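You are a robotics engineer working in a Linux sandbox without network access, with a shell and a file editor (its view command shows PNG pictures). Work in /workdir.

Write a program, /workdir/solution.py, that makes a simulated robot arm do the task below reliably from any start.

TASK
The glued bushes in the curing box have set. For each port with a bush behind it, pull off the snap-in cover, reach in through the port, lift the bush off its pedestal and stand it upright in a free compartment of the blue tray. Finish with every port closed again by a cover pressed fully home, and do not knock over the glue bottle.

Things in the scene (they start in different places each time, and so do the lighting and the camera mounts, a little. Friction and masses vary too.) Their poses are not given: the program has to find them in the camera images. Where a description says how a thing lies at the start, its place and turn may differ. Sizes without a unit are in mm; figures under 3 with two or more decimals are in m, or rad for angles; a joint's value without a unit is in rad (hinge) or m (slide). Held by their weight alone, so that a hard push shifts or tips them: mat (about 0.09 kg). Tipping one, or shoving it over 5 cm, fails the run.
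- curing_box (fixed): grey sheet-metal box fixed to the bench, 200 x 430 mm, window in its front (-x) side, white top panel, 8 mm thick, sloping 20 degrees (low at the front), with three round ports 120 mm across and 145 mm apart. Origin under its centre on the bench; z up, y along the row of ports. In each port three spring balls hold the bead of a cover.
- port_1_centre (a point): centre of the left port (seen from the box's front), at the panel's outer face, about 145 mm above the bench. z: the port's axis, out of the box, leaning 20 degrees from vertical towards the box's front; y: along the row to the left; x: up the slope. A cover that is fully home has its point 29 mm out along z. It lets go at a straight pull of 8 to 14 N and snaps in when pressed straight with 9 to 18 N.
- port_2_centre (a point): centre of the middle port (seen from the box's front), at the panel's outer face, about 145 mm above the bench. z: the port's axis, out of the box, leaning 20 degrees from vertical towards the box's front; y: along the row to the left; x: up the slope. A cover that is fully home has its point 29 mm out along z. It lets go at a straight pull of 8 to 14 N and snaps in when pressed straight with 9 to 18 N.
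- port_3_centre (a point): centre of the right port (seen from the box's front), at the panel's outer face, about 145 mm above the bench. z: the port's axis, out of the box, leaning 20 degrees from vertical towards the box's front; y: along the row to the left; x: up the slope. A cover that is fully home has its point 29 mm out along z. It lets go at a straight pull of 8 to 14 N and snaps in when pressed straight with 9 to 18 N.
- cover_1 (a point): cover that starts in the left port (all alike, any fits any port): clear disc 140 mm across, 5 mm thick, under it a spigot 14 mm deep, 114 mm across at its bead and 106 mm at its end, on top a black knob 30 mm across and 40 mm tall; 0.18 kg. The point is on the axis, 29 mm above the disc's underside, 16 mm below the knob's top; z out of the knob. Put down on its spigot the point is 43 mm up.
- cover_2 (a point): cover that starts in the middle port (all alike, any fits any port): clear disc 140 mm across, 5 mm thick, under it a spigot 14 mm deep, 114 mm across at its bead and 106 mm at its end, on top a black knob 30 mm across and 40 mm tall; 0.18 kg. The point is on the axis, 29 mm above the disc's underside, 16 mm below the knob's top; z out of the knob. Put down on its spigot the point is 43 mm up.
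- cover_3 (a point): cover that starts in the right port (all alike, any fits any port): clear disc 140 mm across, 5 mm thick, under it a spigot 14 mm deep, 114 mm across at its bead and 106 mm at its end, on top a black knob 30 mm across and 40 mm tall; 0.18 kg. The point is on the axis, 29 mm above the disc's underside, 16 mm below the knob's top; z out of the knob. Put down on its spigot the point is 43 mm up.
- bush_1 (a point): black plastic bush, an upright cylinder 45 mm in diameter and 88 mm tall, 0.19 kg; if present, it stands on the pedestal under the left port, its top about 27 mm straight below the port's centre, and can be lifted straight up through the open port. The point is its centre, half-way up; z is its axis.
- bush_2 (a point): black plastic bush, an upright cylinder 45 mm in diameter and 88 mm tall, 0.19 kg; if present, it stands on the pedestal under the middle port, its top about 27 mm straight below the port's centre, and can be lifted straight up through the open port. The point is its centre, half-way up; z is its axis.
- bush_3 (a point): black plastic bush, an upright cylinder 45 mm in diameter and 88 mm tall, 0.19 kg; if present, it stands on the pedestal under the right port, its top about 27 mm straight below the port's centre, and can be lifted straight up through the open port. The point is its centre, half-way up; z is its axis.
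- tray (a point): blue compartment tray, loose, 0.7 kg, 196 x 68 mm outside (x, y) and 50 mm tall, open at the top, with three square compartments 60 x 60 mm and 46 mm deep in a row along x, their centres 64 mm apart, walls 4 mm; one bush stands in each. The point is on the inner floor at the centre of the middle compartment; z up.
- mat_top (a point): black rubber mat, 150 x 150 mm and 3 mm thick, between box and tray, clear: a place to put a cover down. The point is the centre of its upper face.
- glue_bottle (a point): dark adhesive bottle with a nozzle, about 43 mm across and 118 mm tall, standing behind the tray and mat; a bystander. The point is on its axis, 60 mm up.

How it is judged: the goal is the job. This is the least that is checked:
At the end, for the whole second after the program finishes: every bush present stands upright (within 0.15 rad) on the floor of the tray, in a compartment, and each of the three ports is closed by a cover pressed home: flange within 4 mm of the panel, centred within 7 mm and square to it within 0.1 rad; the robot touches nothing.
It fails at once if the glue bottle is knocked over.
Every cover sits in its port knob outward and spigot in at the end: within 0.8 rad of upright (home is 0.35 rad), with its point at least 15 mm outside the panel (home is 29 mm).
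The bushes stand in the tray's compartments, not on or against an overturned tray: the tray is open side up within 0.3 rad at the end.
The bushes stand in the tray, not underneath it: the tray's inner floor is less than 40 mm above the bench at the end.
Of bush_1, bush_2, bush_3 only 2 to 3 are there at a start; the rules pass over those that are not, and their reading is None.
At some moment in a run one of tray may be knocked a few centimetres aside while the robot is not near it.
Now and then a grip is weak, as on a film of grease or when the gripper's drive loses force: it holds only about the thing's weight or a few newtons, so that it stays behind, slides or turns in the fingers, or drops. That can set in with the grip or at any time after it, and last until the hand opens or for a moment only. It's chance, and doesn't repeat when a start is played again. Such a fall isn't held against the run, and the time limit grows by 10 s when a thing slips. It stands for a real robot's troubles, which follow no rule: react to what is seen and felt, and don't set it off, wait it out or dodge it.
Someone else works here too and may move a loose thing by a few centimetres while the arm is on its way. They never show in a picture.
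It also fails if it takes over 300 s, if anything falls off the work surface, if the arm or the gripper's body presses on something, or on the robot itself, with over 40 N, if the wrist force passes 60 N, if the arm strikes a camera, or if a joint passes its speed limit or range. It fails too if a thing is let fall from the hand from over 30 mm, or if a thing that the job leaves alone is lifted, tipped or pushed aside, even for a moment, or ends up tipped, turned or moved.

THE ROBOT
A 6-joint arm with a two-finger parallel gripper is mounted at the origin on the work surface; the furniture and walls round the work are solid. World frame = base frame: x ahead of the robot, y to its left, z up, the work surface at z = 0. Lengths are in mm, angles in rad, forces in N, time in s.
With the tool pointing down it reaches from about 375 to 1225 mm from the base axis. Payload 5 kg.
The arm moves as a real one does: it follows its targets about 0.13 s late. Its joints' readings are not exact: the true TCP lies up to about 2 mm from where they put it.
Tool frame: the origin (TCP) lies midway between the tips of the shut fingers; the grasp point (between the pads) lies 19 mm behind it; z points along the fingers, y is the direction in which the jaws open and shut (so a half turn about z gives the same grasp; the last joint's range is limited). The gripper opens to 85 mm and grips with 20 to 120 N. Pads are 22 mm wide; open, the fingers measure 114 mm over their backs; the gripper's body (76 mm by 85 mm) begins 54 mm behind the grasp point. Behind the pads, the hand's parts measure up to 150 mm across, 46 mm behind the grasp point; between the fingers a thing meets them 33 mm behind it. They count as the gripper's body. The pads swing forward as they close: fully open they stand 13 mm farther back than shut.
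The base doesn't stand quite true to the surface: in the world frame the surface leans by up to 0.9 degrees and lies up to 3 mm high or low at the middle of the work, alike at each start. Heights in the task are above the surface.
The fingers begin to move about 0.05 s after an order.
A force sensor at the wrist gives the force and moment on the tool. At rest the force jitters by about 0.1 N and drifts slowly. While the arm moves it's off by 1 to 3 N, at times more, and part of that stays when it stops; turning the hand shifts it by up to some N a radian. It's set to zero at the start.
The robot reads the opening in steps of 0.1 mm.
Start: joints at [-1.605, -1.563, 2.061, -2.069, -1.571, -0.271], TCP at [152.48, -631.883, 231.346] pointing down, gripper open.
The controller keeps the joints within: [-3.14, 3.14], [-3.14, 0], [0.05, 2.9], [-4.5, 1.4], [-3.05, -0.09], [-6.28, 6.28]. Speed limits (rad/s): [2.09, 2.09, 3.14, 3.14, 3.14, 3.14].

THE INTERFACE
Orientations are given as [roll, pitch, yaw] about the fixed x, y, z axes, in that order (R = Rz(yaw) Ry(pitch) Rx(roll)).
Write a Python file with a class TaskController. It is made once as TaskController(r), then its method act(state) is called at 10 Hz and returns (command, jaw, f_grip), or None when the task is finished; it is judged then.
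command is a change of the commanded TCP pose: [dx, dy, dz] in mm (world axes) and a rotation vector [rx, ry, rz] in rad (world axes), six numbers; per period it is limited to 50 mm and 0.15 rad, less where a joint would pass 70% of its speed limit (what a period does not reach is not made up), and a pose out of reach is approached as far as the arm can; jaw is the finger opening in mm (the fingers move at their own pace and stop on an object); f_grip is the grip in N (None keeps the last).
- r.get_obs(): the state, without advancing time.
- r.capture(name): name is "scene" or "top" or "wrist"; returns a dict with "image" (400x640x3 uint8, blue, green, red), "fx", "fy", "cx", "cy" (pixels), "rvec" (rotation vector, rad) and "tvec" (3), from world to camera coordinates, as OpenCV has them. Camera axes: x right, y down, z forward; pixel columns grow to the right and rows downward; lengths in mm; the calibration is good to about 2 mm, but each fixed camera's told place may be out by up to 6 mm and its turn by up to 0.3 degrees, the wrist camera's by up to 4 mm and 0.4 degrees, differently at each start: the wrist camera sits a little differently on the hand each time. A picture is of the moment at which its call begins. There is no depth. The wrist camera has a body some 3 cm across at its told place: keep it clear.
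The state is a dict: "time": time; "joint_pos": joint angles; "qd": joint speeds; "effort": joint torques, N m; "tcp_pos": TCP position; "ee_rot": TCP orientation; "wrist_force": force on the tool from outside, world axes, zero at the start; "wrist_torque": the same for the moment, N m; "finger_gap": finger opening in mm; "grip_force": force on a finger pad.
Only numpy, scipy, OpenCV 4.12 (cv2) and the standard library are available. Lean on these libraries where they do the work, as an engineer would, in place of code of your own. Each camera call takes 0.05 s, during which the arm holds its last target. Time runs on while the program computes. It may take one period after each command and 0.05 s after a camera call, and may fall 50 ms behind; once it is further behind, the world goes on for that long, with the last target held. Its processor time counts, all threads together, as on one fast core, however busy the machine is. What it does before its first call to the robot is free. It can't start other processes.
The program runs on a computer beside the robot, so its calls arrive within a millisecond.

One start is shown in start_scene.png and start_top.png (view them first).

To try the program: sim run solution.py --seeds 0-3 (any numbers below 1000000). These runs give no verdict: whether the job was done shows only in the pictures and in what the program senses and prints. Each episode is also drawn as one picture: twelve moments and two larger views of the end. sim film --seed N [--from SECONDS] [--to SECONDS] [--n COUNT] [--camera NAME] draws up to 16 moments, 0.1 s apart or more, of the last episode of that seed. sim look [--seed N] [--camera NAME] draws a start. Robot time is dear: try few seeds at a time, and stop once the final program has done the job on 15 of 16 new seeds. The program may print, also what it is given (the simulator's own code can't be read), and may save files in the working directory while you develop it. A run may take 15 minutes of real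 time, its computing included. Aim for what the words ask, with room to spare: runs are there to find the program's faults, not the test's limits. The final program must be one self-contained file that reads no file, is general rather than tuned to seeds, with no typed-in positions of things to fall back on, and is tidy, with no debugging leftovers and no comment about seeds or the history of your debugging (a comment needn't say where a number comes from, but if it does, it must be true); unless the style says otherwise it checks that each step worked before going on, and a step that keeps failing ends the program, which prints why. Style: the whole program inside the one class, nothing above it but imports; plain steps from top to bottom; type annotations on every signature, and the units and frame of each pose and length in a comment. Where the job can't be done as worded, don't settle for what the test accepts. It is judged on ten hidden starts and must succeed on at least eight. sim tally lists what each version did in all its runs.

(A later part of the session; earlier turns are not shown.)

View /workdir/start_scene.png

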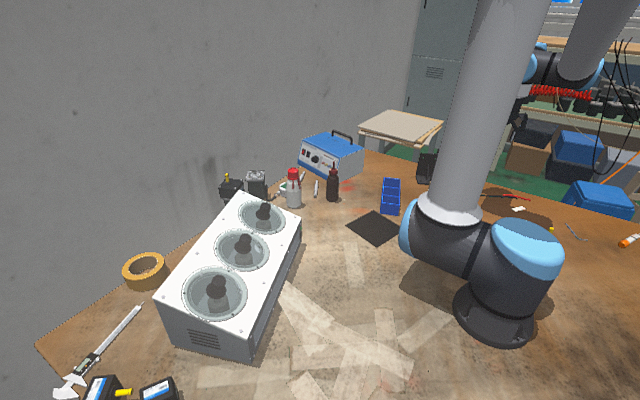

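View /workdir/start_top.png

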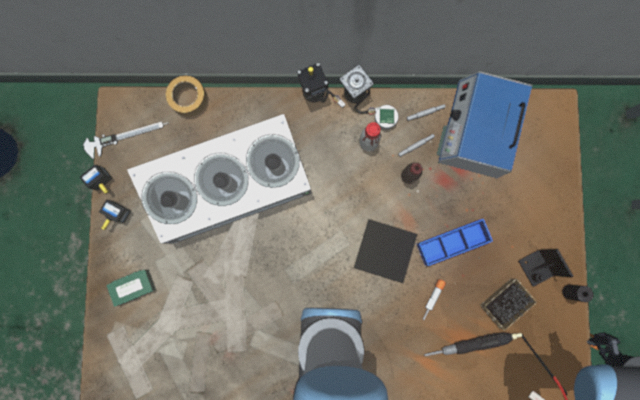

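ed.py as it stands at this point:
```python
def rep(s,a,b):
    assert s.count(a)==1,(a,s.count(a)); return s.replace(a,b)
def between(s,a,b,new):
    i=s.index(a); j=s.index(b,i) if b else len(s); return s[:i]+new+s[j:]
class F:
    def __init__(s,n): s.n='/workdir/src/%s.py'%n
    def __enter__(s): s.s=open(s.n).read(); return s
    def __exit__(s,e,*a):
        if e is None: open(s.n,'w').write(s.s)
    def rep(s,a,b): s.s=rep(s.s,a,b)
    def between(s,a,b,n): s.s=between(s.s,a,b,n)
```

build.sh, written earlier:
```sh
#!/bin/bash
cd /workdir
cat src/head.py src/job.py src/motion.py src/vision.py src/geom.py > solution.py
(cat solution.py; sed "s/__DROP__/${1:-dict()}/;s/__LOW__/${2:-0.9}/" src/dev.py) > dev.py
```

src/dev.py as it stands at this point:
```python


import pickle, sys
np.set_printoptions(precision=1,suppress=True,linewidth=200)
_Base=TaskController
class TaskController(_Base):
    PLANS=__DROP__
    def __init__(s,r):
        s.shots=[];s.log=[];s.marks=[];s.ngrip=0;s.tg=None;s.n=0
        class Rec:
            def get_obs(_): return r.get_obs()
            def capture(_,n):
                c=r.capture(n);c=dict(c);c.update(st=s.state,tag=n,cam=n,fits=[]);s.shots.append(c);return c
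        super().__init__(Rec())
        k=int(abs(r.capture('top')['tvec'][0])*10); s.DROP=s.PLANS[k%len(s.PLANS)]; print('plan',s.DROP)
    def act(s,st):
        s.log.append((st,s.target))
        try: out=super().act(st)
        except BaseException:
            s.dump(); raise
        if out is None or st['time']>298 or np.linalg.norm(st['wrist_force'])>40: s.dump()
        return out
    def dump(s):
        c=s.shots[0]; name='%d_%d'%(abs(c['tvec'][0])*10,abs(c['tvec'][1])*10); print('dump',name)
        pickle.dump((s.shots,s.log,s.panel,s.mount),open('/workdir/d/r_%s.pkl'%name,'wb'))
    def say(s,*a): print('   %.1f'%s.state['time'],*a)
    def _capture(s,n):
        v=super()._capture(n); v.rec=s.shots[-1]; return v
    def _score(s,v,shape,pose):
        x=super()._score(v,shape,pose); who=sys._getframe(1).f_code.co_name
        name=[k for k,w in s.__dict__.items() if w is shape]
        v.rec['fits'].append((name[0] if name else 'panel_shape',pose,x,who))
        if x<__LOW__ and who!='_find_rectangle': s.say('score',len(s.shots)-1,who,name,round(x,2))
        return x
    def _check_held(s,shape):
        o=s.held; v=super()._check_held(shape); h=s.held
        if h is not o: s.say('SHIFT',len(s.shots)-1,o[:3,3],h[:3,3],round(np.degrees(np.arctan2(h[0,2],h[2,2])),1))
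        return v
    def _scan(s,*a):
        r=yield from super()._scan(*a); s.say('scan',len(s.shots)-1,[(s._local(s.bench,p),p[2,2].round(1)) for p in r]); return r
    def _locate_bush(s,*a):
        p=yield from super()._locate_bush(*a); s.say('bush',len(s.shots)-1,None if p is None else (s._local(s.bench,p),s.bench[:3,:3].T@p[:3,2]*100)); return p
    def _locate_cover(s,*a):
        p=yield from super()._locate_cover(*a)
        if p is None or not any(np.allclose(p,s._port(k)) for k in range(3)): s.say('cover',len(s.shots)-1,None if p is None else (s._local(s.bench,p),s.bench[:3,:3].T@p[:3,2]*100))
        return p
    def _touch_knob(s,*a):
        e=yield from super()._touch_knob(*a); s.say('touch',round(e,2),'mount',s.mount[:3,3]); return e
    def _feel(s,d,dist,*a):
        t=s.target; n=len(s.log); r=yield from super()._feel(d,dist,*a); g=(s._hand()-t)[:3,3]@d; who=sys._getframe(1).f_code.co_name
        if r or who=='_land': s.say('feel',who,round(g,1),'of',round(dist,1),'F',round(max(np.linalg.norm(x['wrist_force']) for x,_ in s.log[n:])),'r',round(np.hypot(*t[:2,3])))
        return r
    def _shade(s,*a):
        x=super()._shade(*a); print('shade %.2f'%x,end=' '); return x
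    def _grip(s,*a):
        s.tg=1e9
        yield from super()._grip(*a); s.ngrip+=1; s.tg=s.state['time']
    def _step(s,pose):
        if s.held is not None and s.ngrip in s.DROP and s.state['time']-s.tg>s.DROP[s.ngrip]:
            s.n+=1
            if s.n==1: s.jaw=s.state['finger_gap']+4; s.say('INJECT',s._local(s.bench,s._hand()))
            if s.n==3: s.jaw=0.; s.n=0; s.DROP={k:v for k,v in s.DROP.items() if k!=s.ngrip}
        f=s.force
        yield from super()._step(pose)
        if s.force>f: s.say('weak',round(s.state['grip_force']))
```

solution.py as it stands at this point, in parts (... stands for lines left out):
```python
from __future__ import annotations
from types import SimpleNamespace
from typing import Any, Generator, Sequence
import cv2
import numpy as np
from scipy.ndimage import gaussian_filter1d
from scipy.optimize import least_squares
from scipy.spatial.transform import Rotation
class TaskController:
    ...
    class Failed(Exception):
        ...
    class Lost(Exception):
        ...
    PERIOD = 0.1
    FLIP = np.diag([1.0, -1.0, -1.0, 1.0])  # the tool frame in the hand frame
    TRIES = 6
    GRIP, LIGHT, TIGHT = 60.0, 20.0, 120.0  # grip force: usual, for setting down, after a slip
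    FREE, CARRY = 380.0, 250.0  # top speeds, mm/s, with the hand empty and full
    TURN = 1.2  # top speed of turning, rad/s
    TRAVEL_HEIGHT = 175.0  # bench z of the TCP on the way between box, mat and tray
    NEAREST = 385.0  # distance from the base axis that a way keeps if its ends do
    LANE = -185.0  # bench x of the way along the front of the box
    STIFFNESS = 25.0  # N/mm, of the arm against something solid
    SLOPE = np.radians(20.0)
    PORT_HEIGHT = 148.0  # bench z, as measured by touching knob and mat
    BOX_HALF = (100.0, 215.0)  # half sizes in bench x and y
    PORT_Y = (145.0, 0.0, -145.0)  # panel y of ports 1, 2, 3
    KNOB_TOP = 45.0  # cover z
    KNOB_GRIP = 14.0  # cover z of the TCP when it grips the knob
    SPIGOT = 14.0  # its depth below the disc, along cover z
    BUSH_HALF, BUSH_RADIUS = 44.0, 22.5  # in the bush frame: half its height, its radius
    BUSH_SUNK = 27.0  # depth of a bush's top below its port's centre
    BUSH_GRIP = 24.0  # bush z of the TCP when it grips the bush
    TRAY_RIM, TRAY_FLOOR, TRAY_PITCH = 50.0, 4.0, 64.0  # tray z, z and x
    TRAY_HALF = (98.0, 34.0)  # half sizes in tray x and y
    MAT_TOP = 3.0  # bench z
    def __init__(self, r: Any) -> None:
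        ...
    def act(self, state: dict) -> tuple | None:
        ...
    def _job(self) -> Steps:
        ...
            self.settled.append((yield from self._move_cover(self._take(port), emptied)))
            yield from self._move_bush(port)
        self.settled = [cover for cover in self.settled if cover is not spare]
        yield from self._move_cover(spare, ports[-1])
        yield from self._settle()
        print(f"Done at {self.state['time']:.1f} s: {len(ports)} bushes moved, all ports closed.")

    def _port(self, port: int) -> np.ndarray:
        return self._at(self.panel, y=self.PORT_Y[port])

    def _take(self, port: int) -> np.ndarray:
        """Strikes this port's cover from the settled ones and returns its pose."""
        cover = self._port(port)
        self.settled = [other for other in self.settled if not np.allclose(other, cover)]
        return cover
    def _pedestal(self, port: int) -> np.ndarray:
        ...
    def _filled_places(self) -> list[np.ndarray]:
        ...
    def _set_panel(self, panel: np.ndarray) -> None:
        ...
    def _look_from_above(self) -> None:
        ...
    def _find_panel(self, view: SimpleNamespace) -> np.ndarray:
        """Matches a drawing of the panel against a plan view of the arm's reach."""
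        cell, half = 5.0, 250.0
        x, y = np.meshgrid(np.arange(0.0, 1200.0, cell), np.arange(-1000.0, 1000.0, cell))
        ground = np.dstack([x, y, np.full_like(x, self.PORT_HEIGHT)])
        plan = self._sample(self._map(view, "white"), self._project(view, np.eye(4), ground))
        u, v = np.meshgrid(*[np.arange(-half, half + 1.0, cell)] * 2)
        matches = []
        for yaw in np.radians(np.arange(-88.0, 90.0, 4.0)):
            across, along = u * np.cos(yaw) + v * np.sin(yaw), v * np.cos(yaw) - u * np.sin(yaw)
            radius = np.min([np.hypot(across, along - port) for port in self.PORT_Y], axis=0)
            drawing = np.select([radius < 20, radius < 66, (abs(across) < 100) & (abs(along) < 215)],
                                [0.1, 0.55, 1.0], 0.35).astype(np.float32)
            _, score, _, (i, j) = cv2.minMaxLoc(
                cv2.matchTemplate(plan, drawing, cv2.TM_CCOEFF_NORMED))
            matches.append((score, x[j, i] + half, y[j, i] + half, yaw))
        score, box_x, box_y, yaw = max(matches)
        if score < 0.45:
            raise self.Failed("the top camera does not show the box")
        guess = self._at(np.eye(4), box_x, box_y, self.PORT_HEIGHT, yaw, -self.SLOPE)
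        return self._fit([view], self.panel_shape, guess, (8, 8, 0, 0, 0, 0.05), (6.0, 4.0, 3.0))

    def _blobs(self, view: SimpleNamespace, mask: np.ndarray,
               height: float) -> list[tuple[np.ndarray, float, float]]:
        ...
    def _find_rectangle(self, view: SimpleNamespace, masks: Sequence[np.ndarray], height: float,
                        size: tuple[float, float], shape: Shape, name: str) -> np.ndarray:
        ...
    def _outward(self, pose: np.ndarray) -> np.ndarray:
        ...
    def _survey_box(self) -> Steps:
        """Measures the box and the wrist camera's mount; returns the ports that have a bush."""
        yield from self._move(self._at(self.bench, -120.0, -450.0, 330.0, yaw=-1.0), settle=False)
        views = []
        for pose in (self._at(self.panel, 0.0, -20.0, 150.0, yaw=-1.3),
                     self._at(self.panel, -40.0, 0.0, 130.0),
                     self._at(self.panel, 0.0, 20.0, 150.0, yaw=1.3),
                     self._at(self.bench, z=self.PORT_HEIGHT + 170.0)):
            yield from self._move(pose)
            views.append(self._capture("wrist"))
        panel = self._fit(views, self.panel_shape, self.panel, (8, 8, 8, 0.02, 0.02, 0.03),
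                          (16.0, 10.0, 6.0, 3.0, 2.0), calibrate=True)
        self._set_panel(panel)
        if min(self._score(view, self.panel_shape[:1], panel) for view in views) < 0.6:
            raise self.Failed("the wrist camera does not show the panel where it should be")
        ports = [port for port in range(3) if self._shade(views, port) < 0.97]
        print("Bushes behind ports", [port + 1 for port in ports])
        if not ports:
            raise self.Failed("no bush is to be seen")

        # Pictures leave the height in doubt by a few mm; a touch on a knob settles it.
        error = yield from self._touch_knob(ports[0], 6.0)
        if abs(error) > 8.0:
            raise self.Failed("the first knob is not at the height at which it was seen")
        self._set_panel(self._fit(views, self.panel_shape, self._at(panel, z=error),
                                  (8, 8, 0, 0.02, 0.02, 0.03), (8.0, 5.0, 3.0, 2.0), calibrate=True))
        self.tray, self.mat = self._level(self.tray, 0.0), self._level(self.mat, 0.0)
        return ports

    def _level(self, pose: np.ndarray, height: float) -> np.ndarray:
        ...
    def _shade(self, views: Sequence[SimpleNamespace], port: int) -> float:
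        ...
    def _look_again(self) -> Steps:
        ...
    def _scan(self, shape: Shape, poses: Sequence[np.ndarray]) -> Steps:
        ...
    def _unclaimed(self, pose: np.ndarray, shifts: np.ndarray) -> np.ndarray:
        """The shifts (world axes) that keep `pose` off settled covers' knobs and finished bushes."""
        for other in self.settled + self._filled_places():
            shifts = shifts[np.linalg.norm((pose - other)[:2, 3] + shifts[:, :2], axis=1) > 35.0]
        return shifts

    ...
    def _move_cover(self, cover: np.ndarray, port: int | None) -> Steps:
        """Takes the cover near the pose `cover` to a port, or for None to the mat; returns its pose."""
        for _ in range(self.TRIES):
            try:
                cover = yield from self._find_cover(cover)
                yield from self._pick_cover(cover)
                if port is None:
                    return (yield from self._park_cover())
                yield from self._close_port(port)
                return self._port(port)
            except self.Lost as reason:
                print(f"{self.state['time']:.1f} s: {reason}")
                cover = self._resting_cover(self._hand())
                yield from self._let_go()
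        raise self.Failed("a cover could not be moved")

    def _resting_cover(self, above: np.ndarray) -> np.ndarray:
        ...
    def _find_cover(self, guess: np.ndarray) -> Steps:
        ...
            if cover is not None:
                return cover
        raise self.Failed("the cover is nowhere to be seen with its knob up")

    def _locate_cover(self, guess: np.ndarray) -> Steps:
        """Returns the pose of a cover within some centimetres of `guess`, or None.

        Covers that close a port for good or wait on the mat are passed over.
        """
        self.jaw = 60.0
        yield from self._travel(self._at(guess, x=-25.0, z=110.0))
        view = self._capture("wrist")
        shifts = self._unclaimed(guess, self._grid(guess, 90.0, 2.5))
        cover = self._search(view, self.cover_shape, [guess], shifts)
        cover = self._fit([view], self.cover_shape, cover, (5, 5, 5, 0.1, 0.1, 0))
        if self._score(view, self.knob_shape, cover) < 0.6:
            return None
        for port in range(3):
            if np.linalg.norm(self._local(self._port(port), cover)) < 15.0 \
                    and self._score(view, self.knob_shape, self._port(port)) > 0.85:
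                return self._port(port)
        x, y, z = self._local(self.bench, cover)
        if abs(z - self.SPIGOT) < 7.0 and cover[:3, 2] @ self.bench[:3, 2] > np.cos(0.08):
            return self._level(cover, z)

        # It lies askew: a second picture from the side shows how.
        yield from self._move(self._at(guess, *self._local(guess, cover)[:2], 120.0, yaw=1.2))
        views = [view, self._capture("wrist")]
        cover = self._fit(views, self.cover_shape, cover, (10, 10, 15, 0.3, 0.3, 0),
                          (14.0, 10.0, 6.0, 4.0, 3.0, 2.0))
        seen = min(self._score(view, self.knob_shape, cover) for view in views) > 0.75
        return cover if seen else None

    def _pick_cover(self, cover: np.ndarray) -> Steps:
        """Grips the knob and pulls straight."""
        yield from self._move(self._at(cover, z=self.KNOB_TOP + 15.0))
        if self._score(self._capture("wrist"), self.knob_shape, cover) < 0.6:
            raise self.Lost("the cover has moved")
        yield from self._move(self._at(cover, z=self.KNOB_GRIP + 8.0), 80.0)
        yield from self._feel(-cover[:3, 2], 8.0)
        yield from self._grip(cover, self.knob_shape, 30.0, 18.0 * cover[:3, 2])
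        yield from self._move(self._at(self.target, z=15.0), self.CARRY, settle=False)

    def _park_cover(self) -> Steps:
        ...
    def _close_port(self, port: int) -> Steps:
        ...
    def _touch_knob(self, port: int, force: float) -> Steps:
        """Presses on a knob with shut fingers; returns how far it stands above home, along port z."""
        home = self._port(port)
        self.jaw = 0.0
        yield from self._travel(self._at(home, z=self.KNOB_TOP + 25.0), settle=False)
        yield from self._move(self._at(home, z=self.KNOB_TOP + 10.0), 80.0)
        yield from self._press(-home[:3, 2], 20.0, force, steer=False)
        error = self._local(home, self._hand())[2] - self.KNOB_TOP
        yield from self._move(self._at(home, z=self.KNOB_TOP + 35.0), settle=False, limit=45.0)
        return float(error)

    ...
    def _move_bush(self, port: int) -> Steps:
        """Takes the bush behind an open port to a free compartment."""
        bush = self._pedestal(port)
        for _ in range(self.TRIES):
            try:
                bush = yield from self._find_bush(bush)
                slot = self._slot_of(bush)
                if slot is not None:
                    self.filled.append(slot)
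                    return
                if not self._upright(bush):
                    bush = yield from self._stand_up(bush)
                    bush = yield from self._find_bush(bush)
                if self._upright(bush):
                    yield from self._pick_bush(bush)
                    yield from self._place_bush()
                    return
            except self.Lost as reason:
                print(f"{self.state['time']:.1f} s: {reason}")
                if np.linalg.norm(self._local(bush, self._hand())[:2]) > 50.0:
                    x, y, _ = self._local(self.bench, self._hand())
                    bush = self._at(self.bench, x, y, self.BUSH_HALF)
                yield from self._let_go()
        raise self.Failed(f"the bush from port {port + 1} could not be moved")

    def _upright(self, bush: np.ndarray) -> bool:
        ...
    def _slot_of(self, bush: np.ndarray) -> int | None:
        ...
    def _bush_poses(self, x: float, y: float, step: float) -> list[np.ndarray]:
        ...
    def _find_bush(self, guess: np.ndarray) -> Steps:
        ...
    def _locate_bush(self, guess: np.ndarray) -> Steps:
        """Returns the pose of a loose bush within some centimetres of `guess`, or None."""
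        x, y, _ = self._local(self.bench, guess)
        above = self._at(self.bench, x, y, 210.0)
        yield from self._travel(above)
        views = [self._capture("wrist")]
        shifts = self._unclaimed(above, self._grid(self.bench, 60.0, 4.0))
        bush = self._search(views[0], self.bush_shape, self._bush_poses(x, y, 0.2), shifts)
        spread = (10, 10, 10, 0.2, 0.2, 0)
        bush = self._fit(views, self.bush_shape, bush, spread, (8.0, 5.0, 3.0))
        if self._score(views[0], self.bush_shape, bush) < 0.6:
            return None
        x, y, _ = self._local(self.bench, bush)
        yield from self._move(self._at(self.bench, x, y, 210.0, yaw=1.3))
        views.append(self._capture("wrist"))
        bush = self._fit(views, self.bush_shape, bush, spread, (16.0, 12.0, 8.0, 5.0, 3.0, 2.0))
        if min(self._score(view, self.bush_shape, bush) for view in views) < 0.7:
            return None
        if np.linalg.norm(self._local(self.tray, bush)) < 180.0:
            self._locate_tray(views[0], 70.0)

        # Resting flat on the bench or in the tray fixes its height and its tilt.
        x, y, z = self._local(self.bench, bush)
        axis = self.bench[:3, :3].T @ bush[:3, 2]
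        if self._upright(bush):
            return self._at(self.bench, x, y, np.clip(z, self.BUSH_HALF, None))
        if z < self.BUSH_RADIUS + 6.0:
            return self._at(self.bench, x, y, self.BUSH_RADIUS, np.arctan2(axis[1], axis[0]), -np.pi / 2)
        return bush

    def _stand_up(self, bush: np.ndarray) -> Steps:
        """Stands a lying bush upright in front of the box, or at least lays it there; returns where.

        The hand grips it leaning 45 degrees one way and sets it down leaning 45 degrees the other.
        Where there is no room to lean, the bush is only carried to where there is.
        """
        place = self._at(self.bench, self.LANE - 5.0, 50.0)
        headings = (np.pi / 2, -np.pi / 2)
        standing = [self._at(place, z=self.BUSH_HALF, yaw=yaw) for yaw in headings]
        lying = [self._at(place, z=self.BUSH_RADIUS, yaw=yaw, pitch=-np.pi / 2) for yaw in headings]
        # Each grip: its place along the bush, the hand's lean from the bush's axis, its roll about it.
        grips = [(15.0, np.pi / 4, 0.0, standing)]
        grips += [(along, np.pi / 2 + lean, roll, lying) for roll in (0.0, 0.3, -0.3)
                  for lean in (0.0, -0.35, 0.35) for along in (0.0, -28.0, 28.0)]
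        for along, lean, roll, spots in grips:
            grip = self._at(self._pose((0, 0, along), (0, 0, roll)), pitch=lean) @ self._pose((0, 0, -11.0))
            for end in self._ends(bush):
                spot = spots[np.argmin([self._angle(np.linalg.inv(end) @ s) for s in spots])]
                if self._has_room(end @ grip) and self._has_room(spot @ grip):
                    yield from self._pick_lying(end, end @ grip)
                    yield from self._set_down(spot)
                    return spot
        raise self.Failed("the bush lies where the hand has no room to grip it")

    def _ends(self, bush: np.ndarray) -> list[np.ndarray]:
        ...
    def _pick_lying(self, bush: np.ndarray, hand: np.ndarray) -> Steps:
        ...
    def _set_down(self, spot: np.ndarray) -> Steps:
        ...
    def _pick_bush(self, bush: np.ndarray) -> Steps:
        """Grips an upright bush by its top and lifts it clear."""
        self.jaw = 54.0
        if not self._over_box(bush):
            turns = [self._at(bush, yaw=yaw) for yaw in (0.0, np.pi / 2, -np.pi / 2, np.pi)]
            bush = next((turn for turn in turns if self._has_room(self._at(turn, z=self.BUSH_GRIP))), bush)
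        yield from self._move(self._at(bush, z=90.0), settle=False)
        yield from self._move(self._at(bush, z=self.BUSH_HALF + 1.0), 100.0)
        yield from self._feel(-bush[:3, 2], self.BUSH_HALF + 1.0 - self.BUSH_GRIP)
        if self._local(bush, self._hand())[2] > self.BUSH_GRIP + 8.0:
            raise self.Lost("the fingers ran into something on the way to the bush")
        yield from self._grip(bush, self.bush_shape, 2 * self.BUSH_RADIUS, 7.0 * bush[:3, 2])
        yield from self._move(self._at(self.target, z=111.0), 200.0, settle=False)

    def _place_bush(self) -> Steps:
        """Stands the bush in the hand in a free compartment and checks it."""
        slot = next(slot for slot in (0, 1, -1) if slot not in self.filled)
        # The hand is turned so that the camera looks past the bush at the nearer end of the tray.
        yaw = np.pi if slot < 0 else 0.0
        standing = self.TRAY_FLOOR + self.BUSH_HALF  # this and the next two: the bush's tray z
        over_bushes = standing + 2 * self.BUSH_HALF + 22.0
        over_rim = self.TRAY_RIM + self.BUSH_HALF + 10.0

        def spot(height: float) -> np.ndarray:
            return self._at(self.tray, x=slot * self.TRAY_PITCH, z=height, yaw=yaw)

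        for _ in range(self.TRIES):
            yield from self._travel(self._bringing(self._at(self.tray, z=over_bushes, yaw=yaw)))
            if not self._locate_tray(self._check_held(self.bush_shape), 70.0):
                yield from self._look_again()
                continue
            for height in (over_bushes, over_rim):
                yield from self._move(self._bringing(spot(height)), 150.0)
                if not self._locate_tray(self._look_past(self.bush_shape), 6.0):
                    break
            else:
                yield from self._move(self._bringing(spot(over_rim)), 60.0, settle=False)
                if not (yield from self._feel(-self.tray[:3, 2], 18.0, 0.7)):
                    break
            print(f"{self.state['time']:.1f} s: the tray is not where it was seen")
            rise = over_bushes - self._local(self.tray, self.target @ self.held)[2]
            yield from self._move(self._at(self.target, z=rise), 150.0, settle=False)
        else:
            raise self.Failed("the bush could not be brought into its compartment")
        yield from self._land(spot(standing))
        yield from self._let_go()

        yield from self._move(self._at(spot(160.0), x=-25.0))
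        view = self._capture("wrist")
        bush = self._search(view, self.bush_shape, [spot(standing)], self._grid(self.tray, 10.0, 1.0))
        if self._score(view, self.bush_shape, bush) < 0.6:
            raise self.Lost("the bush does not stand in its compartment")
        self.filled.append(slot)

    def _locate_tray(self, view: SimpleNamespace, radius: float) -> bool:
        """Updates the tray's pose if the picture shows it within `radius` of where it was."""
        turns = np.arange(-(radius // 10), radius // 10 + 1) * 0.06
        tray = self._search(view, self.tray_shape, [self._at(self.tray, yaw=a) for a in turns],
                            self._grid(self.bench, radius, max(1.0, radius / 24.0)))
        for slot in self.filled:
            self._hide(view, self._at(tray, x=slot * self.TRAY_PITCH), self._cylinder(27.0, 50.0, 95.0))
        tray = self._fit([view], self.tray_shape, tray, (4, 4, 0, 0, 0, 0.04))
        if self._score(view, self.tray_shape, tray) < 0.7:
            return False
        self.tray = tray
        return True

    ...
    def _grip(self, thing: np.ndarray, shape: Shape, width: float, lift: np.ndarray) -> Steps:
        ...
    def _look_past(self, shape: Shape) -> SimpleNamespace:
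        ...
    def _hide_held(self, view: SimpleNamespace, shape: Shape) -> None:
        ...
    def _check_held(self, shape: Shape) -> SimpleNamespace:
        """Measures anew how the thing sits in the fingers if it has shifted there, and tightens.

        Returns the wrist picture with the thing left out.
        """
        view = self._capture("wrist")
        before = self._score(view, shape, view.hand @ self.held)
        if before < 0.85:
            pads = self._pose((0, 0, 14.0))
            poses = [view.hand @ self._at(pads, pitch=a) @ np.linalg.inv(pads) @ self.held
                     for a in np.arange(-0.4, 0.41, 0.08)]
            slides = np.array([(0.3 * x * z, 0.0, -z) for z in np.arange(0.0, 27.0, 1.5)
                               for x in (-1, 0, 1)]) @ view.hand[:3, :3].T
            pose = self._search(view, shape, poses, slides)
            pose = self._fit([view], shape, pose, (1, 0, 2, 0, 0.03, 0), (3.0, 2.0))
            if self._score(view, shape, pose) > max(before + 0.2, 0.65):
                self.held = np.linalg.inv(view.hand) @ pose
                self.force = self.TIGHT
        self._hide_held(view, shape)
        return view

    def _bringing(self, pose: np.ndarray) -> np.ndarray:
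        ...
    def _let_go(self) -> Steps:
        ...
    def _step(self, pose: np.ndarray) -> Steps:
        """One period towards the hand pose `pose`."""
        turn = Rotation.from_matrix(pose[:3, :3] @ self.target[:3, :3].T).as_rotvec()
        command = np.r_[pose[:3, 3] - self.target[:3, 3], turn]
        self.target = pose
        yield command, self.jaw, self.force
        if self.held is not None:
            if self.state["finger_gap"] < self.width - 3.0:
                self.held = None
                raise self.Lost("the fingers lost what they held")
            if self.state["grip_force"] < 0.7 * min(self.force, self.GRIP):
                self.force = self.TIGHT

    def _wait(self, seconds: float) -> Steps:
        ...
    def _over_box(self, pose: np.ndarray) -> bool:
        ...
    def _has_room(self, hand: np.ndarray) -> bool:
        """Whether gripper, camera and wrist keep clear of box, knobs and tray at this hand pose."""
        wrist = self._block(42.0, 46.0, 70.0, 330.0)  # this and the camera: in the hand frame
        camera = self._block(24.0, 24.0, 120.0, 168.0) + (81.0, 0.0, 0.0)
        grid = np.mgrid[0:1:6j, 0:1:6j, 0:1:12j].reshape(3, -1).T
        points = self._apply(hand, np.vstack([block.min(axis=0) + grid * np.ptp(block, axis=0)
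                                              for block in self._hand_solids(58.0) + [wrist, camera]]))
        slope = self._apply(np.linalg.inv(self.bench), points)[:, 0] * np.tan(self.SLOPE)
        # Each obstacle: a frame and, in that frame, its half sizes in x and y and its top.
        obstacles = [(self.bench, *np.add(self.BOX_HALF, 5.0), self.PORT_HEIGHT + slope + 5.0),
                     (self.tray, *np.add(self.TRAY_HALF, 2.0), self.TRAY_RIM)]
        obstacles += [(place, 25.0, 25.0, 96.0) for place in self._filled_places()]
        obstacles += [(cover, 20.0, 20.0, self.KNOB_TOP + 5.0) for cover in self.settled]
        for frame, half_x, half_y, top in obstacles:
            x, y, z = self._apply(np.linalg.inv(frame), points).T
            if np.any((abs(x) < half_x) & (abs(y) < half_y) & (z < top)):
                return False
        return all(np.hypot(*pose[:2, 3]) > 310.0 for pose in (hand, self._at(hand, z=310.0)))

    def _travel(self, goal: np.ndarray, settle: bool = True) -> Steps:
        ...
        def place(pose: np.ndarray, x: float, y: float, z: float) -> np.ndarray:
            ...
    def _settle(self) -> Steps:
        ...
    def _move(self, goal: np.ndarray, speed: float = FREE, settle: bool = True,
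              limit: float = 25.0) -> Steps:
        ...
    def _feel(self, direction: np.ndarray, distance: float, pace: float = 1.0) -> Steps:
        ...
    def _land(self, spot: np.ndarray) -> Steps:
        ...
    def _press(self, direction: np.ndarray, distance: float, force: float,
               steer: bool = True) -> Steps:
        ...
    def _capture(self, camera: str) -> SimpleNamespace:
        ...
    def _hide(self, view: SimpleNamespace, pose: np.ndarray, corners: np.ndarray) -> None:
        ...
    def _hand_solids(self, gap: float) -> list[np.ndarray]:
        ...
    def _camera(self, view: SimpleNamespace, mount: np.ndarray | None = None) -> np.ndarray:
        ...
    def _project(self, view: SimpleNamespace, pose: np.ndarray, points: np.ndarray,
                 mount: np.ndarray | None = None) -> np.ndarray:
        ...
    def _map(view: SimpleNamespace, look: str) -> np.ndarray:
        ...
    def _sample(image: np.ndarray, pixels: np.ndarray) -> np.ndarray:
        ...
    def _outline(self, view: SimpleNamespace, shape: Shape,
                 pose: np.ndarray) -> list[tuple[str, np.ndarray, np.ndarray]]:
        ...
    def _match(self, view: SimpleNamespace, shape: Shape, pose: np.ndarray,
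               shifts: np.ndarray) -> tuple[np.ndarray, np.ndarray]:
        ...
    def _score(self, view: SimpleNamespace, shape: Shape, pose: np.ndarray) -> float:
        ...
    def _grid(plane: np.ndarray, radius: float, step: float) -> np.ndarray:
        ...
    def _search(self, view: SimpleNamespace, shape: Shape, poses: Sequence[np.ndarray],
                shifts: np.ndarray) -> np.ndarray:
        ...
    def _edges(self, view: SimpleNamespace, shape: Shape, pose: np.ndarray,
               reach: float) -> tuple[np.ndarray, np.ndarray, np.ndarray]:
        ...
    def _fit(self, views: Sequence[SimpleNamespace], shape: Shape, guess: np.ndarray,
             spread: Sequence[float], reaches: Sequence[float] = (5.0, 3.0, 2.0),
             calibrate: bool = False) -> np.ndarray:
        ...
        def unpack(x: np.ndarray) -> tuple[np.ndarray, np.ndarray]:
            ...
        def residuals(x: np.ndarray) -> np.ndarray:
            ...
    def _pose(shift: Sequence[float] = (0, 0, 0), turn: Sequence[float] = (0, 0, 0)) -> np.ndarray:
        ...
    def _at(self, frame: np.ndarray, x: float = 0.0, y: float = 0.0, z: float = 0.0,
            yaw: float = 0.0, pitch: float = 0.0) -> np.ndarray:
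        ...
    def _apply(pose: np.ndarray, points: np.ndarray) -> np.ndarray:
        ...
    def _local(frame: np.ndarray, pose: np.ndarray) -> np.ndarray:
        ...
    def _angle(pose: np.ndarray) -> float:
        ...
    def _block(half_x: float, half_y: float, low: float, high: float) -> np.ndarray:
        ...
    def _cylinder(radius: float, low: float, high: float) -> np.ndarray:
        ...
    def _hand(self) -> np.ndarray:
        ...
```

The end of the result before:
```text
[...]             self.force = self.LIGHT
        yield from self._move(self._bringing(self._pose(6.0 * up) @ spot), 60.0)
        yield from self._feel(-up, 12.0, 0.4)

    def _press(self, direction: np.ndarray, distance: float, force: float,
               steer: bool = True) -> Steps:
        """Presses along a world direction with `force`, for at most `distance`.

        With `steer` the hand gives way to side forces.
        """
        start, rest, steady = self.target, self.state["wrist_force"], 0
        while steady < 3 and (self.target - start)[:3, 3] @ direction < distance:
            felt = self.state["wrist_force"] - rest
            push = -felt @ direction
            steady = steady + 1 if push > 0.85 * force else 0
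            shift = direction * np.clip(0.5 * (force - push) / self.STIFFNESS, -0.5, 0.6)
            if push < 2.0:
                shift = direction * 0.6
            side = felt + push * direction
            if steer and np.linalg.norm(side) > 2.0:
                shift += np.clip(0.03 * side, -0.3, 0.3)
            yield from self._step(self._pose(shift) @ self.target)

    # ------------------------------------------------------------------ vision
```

```bash
cd /workdir; python3 - <<'E'
from ed import *
with F('job') as f:
    f.rep('''            drawing = np.select([radius < 20, radius < 66, (abs(across) < 100) & (abs(along) < 215)],
                                [0.1, 0.55, 1.0], 0.35).astype(np.float32)
''','''            panel = (abs(across) < self.BOX_HALF[0]) & (abs(along) < self.BOX_HALF[1])
            knob, cover = radius < 20.0, radius < 66.0
            drawing = np.select([knob, cover, panel], [0.1, 0.55, 1.0], 0.35).astype(np.float32)
''')
    f.rep("cell, half = 5.0, 250.0","cell, half = 5.0, 250.0  # mm in world x and y: a plan's pixel, half the drawing")
    f.rep('''        self._set_panel(self._fit(views, self.panel_shape, self._at(panel, z=error),
                                  (8, 8, 0, 0.02, 0.02, 0.03), (8.0, 5.0, 3.0, 2.0), calibrate=True))
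''','''        panel = self._fit(views, self.panel_shape, self._at(panel, z=error),
                          (8, 8, 0, 0.02, 0.02, 0.03), (8.0, 5.0, 3.0, 2.0), calibrate=True)
        self._set_panel(panel)
''')
    f.rep("The shifts (world axes) that keep `pose` off settled covers' knobs and finished bushes.","The shifts (world axes) that keep `pose` off settled knobs and finished bushes.")
    f.rep("Takes the cover near the pose `cover` to a port, or for None to the mat; returns its pose.","Takes the cover near this pose to a port, or for None to the mat; returns its pose.")
    f.rep("Presses on a knob with shut fingers; returns how far it stands above home, along port z.","Presses on a knob with shut fingers; returns its height above home, along port z.")
    f.rep("            return self._at(self.bench, x, y, self.BUSH_RADIUS, np.arctan2(axis[1], axis[0]), -np.pi / 2)","            heading = np.arctan2(axis[1], axis[0])\n            return self._at(self.bench, x, y, self.BUSH_RADIUS, heading, -np.pi / 2)")
    f.rep("np.clip(z, self.BUSH_HALF, None)","max(z, self.BUSH_HALF)")
    f.rep("Stands a lying bush upright in front of the box, or at least lays it there; returns where.","Stands a lying bush upright in front of the box; returns its new pose.")
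    f.rep("the bush is only carried to where there is.","the bush is only laid down where there is.")
    f.rep("# Each grip: its place along the bush, the hand's lean from the bush's axis, its roll about it.","# Each grip: its bush z, the hand's lean from the bush's axis, its roll about that axis.")
    f.rep("            grip = self._at(self._pose((0, 0, along), (0, 0, roll)), pitch=lean) @ self._pose((0, 0, -11.0))","            pads = self._at(np.eye(4), z=along, yaw=roll, pitch=lean)\n            grip = self._at(pads, z=-11.0)  # the hand's pose in the bush frame")
    f.rep("            bush = next((turn for turn in turns if self._has_room(self._at(turn, z=self.BUSH_GRIP))), bush)",'''            turns = [turn for turn in turns if self._has_room(self._at(turn, z=self.BUSH_GRIP))]
            if not turns:
                raise self.Failed("the bush stands where the hand has no room to grip it")
            bush = turns[0]''')
    f.rep("        bush = self._search(view, self.bush_shape, [spot(standing)], self._grid(self.tray, 10.0, 1.0))","        bush = self._search(view, self.bush_shape, [spot(standing)],\n                            self._grid(self.tray, 10.0, 1.0))")
    f.rep("            self._hide(view, self._at(tray, x=slot * self.TRAY_PITCH), self._cylinder(27.0, 50.0, 95.0))","            self._hide(view, self._at(tray, x=slot * self.TRAY_PITCH),\n                       self._cylinder(27.0, self.TRAY_RIM, 95.0))")
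    f.rep('''        def spot(height: float) -> np.ndarray:
''','''        def spot(height: float) -> np.ndarray:
            """The bush's pose at tray z = `height` over its compartment, as last seen."""
''')
    f.rep('''        for _ in range(self.TRIES):
            yield from self._travel(self._bringing(self._at(self.tray''','''        # The tray may be shifted at any time, so it is looked at again at each stage of the descent.
        for _ in range(self.TRIES):
            yield from self._travel(self._bringing(self._at(self.tray'''.replace("so it is looked at again at each stage of the descent","so it is found anew at each stage of the descent"))
    f.rep("            pads = self._pose((0, 0, 14.0))\n","            pads = self._pose((0, 0, 14.0))  # in the hand frame: the point about which things turn\n")
    f.rep("        Covers that close a port for good or wait on the mat are passed over.","        The settled covers are passed over.")
    f.rep('''    def _port(self, port: int) -> np.ndarray:
''','''    def _port(self, port: int) -> np.ndarray:
        """The port frame; ports are counted from 0, from the left."""
''')
    f.rep('''        if not self._over_box(bush):
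            turns = [self._at(bush, yaw''','''        if not self._over_box(bush):
            turns = [self._at(bush, yaw''')
with F('motion') as f:
    f.between("        points = self._apply(hand, np.vstack","        slope =",'''        blocks = self._hand_solids(58.0) + [wrist, camera]
        points = np.vstack([block.min(axis=0) + grid * np.ptp(block, axis=0) for block in blocks])
        points = self._apply(hand, points)
''')
    f.rep('''"""One period towards the hand pose `pose`."""''','''"""One period towards the hand pose `pose`; watches the grip and tightens a weak one."""''')
E
./build.sh; awk 'length>100{print FNR": "$0}' solution.py; wc -l solution.py; cp solution.py sol_v1.py; time sim run solution.py --seeds 1000-1007
```

```text
1118 solution.py
seed 1000: ran (138.02 s, 1.72 s of it while the program computed)
  peaks (forces smoothed over 0.04 s; joint_speed as a share of its limit): {'wrist_N': 25.63, 'joint_speed': 0.44}; upsets: ['tray was moved 30 mm at 2.1 s', 'tray knocked at 56.6 s']
  printed:
    Bushes behind ports [1, 2]
    22.7 s: the grip is weak
    Done at 136.7 s: 2 bushes moved, all ports closed.
seed 1001: ran (124.87 s, 1.37 s of it while the program computed)
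  peaks (forces smoothed over 0.04 s; joint_speed as a share of its limit): {'wrist_N': 29.31, 'joint_speed': 0.43}; upsets: ['tray was moved 31 mm at 25.7 s', 'tray knocked at 43.5 s']
  printed:
    Bushes behind ports [2, 3]
    Done at 123.6 s: 2 bushes moved, all ports closed.
seed 1002: ran (182.49 s, 1.74 s of it while the program computed)
  peaks (forces smoothed over 0.04 s; joint_speed as a share of its limit): {'wrist_N': 28.88, 'joint_speed': 0.49}; upsets: ['tray knocked at 51.3 s']
  printed:
    Bushes behind ports [1, 2, 3]
    24.2 s: the grip is weak
    Done at 181.2 s: 3 bushes moved, all ports closed.
seed 1003: ran (47.85 s, 1.0 s of it while the program computed)
  peaks (forces smoothed over 0.04 s; joint_speed as a share of its limit): {'wrist_N': 16.48, 'joint_speed': 0.37}; upsets: ['tray knocked at 35.7 s']
  printed:
    Bushes behind ports [1, 3]
    24.1 s: the grip is weak
    32.8 s: the grip is weak
    35.9 s: the cover has moved
    39.1 s: the cover has moved
    42.2 s: the cover has moved
    45.4 s: the cover has moved
    Stopped at 46.5 s: a cover could not be moved
seed 1004: ran (131.77 s, 1.47 s of it while the program computed)
  peaks (forces smoothed over 0.04 s; joint_speed as a share of its limit): {'wrist_N': 28.64, 'joint_speed': 0.45}; upsets: ['tray was moved 32 mm at 26.1 s', 'tray knocked at 44.8 s']
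  printed:
    Bushes behind ports [1, 2]
    Done at 130.5 s: 2 bushes moved, all ports closed.
seed 1005: ran (143.62 s, 1.32 s of it while the program computed)
  peaks (forces smoothed over 0.04 s; joint_speed as a share of its limit): {'wrist_N': 28.49, 'joint_speed': 0.44}
  printed:
    Bushes behind ports [1, 3]
    72.6 s: the grip is weak
    Done at 142.3 s: 2 bushes moved, all ports closed.
seed 1006: ran (156.69 s, 1.49 s of it while the program computed)
  peaks (forces smoothed over 0.04 s; joint_speed as a share of its limit): {'wrist_N': 27.97, 'joint_speed': 0.41}; upsets: ['tray knocked at 26.7 s', 'tray was moved 27 mm at 61.5 s']
  printed:
    Bushes behind ports [2, 3]
    41.7 s: the grip is weak
    49.9 s: the grip is weak
    132.2 s: the grip is weak
    Done at 155.4 s: 2 bushes moved, all ports closed.
seed 1007: ran (127.05 s, 1.25 s of it while the program computed)
  peaks (forces smoothed over 0.04 s; joint_speed as a share of its limit): {'wrist_N': 29.69, 'joint_speed': 0.43}; upsets: ['tray was moved 19 mm at 24.6 s', 'tray knocked at 26.9 s']
  printed:
    Bushes behind ports [2, 3]
    Done at 125.8 s: 2 bushes moved, all ports closed.
seed 1000 drawn, picture: /workdir/pics/film_30_1000.png
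seed 1001 drawn, picture: /workdir/pics/film_30_1001.png
seed 1002 drawn, picture: /workdir/pics/film_30_1002.png
seed 1003 drawn, picture: /workdir/pics/film_30_1003.png
seed 1004 drawn, picture: /workdir/pics/film_30_1004.png
seed 1005 drawn, picture: /workdir/pics/film_30_1005.png
seed 1006 drawn, picture: /workdir/pics/film_30_1006.png
seed 1007 drawn, picture: /workdir/pics/film_30_1007.png
8 run

real	13m17.870s
user	0m0.027s
sys	0m0.022s
```

```bash
cd /workdir; sim film --seed 1003 --from 28 --to 39 --n 12 --camera wrist; sim film --seed 1003 --from 28 --to 39 --n 12 --camera scene; grep -c "    def " solution.py; grep "    def " solution.py | sed 's/(.*//' | sort | uniq -d
```

```text
picture: /workdir/pics/part_2_1003.png
picture: /workdir/pics/part_3_1003.png
82
```

View /workdir/pics/part_2_1003.png

View /workdir/pics/film_30_1003.png

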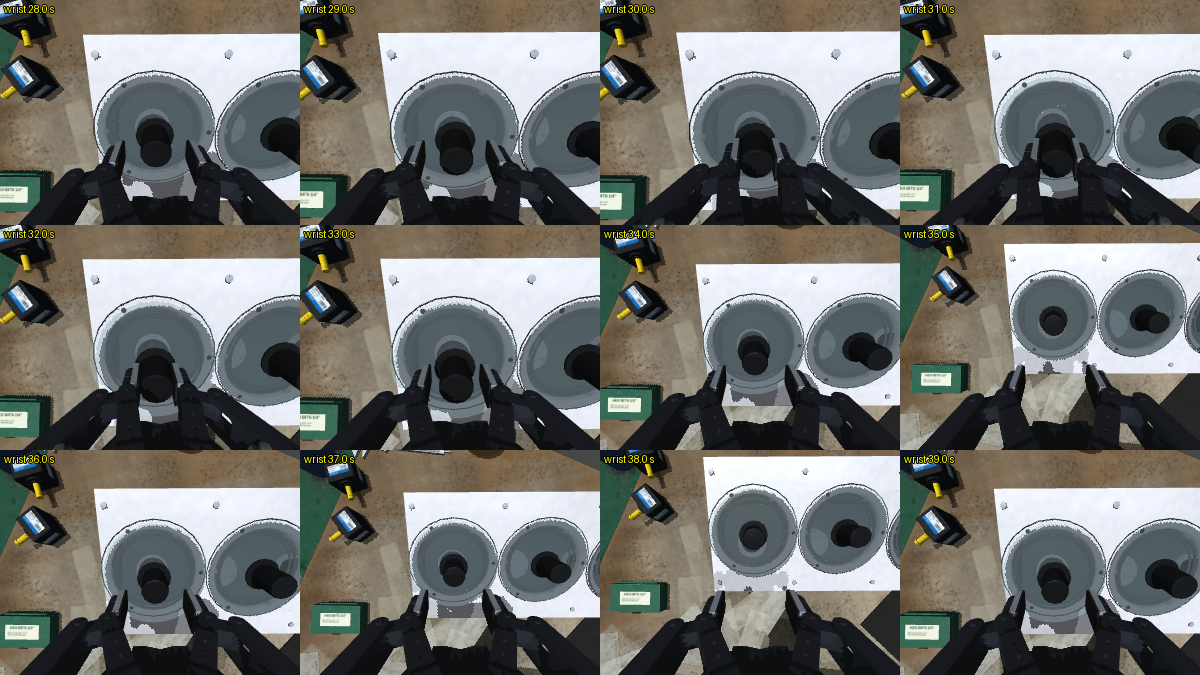

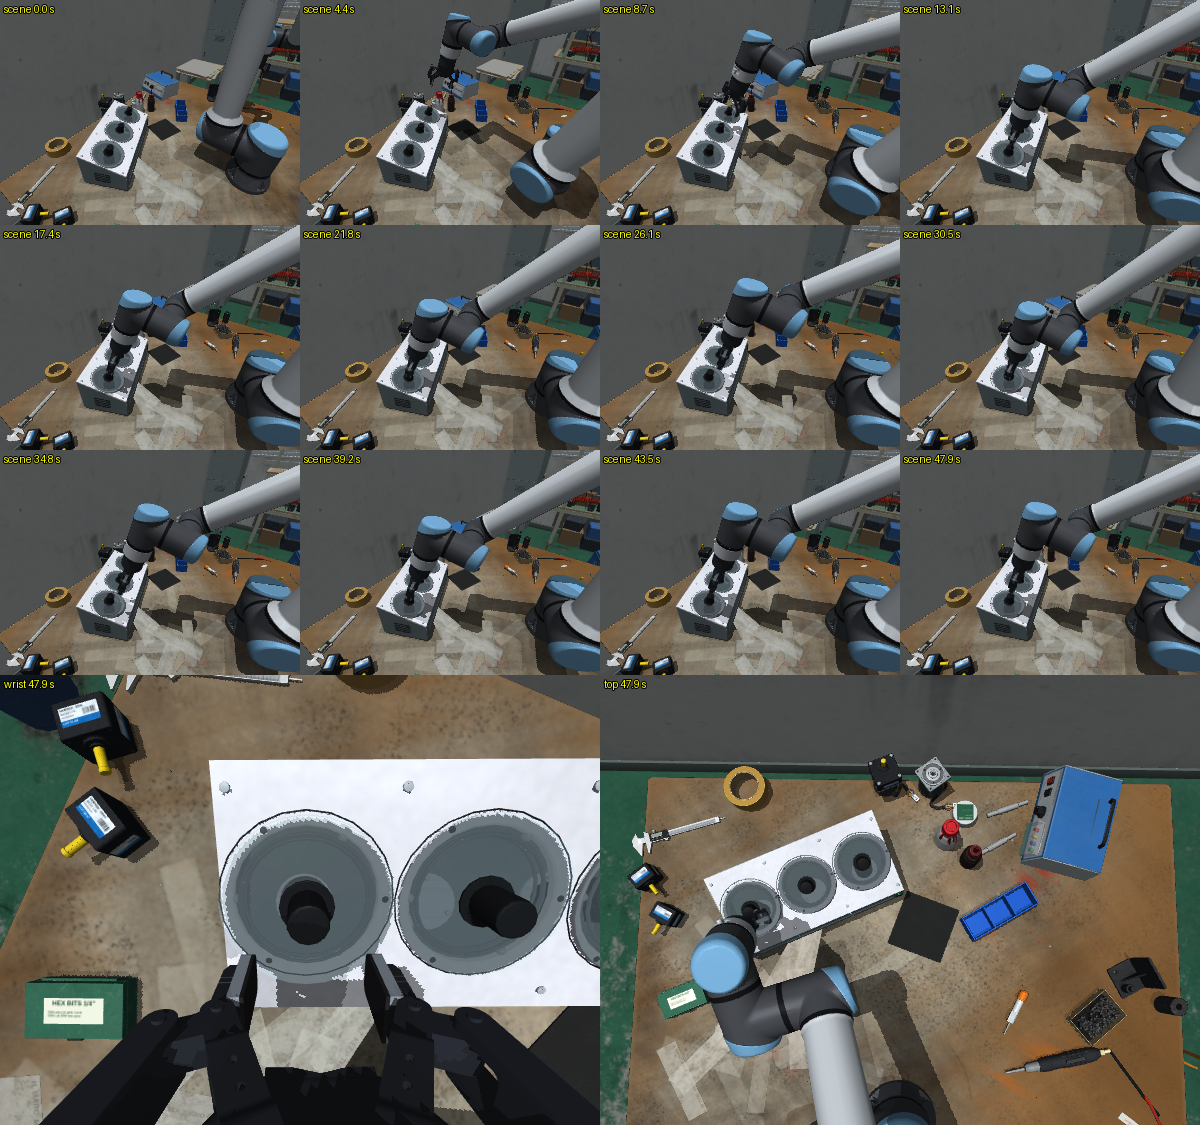

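```bash
cd /workdir; python3 - <<'E'
from ed import *
with F('head') as f: f.rep("TRIES = 6","TRIES = 8")
with F('job') as f:
    f.rep('''        yield from self._move(self._at(cover, z=self.KNOB_TOP + 15.0))
        if self._score(self._capture("wrist"), self.knob_shape, cover) < 0.6:
            raise self.Lost("the cover has moved")
''','''        yield from self._move(self._at(cover, z=self.KNOB_TOP + 20.0))
        view = self._capture("wrist")
        if self._score(view, self.knob_shape, cover) < 0.85:
            # A cover that was put back may rest on the spring balls, higher and a little askew.
            heights = np.outer(np.arange(0.0, 12.0), cover[:3, 2])
            cover = self._search(view, self.knob_shape, [cover], heights)
            cover = self._fit([view], self.knob_shape, cover, (2, 2, 1, 0.03, 0.03, 0))
        if self._score(view, self.knob_shape, cover) < 0.6:
            raise self.Lost("the cover has moved")
''')
with F('dev') as f:
    f.rep("        o=s.held; v=","        s.nc=getattr(s,'nc',0)+(sys._getframe(1).f_code.co_name=='_grip')\n        if sys._getframe(1).f_code.co_name=='_grip' and s.nc in s.DROP.get('w',()): s.force=s.TIGHT; s.say('FAKE WEAK')\n        o=s.held; v=")
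E
./build.sh "[{'w':(1,2,4),3:0.75},{'w':(1,),3:1.05}]" 0.8; time sim run dev.py --seeds 1003,9,10
```

```text
seed 1003: ran (191.16 s, 1.76 s of it while the program computed)
  peaks (forces smoothed over 0.04 s; joint_speed as a share of its limit): {'wrist_N': 27.77, 'joint_speed': 0.44}; upsets: ['tray knocked at 35.7 s', 'tray was moved 34 mm at 46.6 s']
  printed:
    plan {'w': (1, 2, 4), 3: 0.75}
    shade 0.84 shade 1.14 shade 0.83 Bushes behind ports [1, 3]
       15.7 touch 2.14 mount [-0.6  3.  -1.7]
       21.6 FAKE WEAK
       23.0 feel _grip 9.5 of 16.0 F 4 r 628
    23.0 s: the grip is weak
       26.1 score 10 _pick_cover ['knob_shape'] 0.63
       30.3 FAKE WEAK
    32.4 s: the grip is weak
       34.4 score 13 _locate_cover ['knob_shape'] 0.72
       36.6 cover 14 (array([ -4.2, 143.4, 151. ]), array([-28.3,  10.6,  95.3]))
       52.6 feel _land 7.9 of 12.0 F 8 r 499
       54.6 cover 20 (array([-197.5, -229.2,   18.5]), array([  0.,   0., 100.]))
       58.0 score 21 _find_bush ['bush_shape'] 0.77
       63.4 FAKE WEAK
       63.4 score 23 _check_held ['bush_shape'] 0.79
       63.4 score 23 _check_held ['bush_shape'] 0.79
    64.1 s: the grip is weak
       66.2 score 24 _find_bush ['bush_shape'] 0.78
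       85.9 feel _land 7.2 of 12.0 F 4 r 562
       97.4 INJECT [ -23.3 -144.9  211.2]
       97.5 weak 0
    97.8 s: the fingers lost what they held
       99.9 score 35 _locate_cover ['knob_shape'] 0.76
       99.9 score 35 _locate_cover ['knob_shape'] 0.13
       101.9 score 36 <genexpr> ['knob_shape'] 0.71
       101.9 score 36 <genexpr> ['knob_shape'] 0.05
       101.9 cover 36 None
       106.9 scan 37 [(array([-172.,  -84.,   14.]), np.float64(1.0)), (array([ -16., -140.,  148.]), np.float64(1.0)), (array([-196., -304.,   14.]), np.float64(1.0))]
       111.2 cover 38 (array([-179.2,  -89.5,   16.3]), array([  0.,   0., 100.]))
       115.7 weak 7
       117.1 score 41 _check_held ['knob_shape'] 0.34
       117.1 SHIFT 41 [ -0.8  -0.7 -14.3] [ -1.3  -0.7 -34.8] 0.2
    120.9 s: the grip is weak
       122.9 cover 42 (array([-179.2,  -90.5,   17. ]), array([  0.,   0., 100.]))
       144.5 touch -0.22 mount [-0.4  2.6  0.5]
       146.1 score 48 _find_bush ['bush_shape'] 0.79
       164.1 feel _land 6.3 of 12.0 F 10 r 615
       169.2 cover 55 (array([-197.2, -230.5,   18.3]), array([  0.,   0., 100.]))
       189.5 touch -1.08 mount [-0.4  2.6  0.5]
    Done at 189.9 s: 2 bushes moved, all ports closed.
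    dump 8_5635
seed 9: ran (174.41 s, 1.81 s of it while the program computed)
  peaks (forces smoothed over 0.04 s; joint_speed as a share of its limit): {'wrist_N': 27.75, 'joint_speed': 0.42}; upsets: ['tray knocked at 49.1 s', 'tray was moved 22 mm at 74.2 s']
  printed:
    plan {'w': (1, 2, 4), 3: 0.75}
    shade 0.83 shade 1.23 shade 0.84 Bushes behind ports [1, 3]
       15.8 touch 2.72 mount [ 0.4  1.9 -4.3]
       21.9 FAKE WEAK
       23.3 feel _grip 9.5 of 16.0 F 4 r 651
    23.3 s: the grip is weak
       26.3 score 10 _pick_cover ['knob_shape'] 0.7
       30.5 FAKE WEAK
    32.7 s: the grip is weak
       35.7 score 14 _pick_cover ['knob_shape'] 0.73
       49.2 feel _land 5.9 of 12.0 F 6 r 475
       51.2 cover 19 (array([-271.9, -226.3,   18.3]), array([ -0.,   0., 100.]))
       60.1 FAKE WEAK
    60.8 s: the grip is weak
       83.6 feel _land 8.1 of 12.0 F 7 r 570
       95.0 INJECT [ -26.8 -145.   221.3]
       95.1 weak 0
    95.4 s: the fingers lost what they held
       97.5 score 34 _locate_cover ['knob_shape'] 0.33
       97.5 cover 34 None
       101.7 scan 35 [(array([-176., -116.,   14.]), np.float64(1.0)), (array([ -12., -144.,  148.]), np.float64(1.0)), (array([-188., -200.,   14.]), np.float64(1.0))]
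       105.9 cover 36 (array([-190.6, -115.3,   15. ]), array([ -0.,   0., 100.]))
       126.8 touch -0.14 mount [ 0.8  1.5 -1.7]
       146.9 feel _land 7.0 of 12.0 F 6 r 630
       148.9 score 48 _place_bush ['bush_shape'] 0.71
       152.0 cover 49 (array([-273.8, -228.3,   18.1]), array([ -0.,   0., 100.]))
       172.7 touch -1.53 mount [ 0.8  1.5 -1.7]
    Done at 173.1 s: 2 bushes moved, all ports closed.
    dump 250_5637
seed 10: ran (161.23 s, 1.23 s of it while the program computed)
  peaks (forces smoothed over 0.04 s; joint_speed as a share of its limit): {'wrist_N': 28.77, 'joint_speed': 0.48}; upsets: ['tray knocked at 65.6 s']
  printed:
    plan {'w': (1,), 3: 1.05}
    shade 1.34 shade 0.67 shade 0.74 Bushes behind ports [2, 3]
       15.3 touch 2.22 mount [-3.3  3.  -0.9]
       21.3 FAKE WEAK
       22.7 feel _grip 9.5 of 16.0 F 3 r 648
    22.7 s: the grip is weak
       25.6 score 10 _pick_cover ['knob_shape'] 0.74
       38.4 feel _land 5.6 of 12.0 F 4 r 466
       40.4 cover 15 (array([-258.2, -281.7,   16.8]), array([ -0.,  -0., 100.]))
       62.8 feel _land 6.5 of 12.0 F 7 r 533
       74.3 weak 27
       74.4 INJECT [-16.3 -77.5 191.9]
    74.7 s: the fingers lost what they held
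       76.7 score 27 _locate_cover ['knob_shape'] 0.33
       76.7 cover 27 None
       81.4 scan 28 [(array([-188.,  -40.,   14.]), np.float64(1.0)), (array([ -12., -140.,  148.]), np.float64(1.0)), (array([-172., -248.,   14.]), np.float64(1.0))]
       85.8 cover 29 (array([-190.3,  -42. ,   14.8]), array([ -0.,  -0., 100.]))
       106.2 touch -0.28 mount [-3.2  2.7  1.3]
       111.8 weak 17
       112.8 score 37 _check_held ['bush_shape'] 0.62
       112.8 score 37 _check_held ['bush_shape'] 0.78
       113.4 feel _grip 2.7 of 5.0 F 2 r 665
    113.4 s: the grip is weak
       133.7 feel _land 5.9 of 12.0 F 4 r 589
       138.7 cover 45 (array([-252.6, -271.4,   16.7]), array([ -0.,  -0., 100.]))
       159.5 touch -0.76 mount [-3.2  2.7  1.3]
    Done at 159.9 s: 2 bushes moved, all ports closed.
    dump 79_5538
seed 9 drawn, picture: /workdir/pics/film_33_9.png
seed 10 drawn, picture: /workdir/pics/film_33_10.png
seed 1003 drawn, picture: /workdir/pics/film_33_1003.png
3 run

real	7m40.030s
user	0m0.039s
sys	0m0.008s
```

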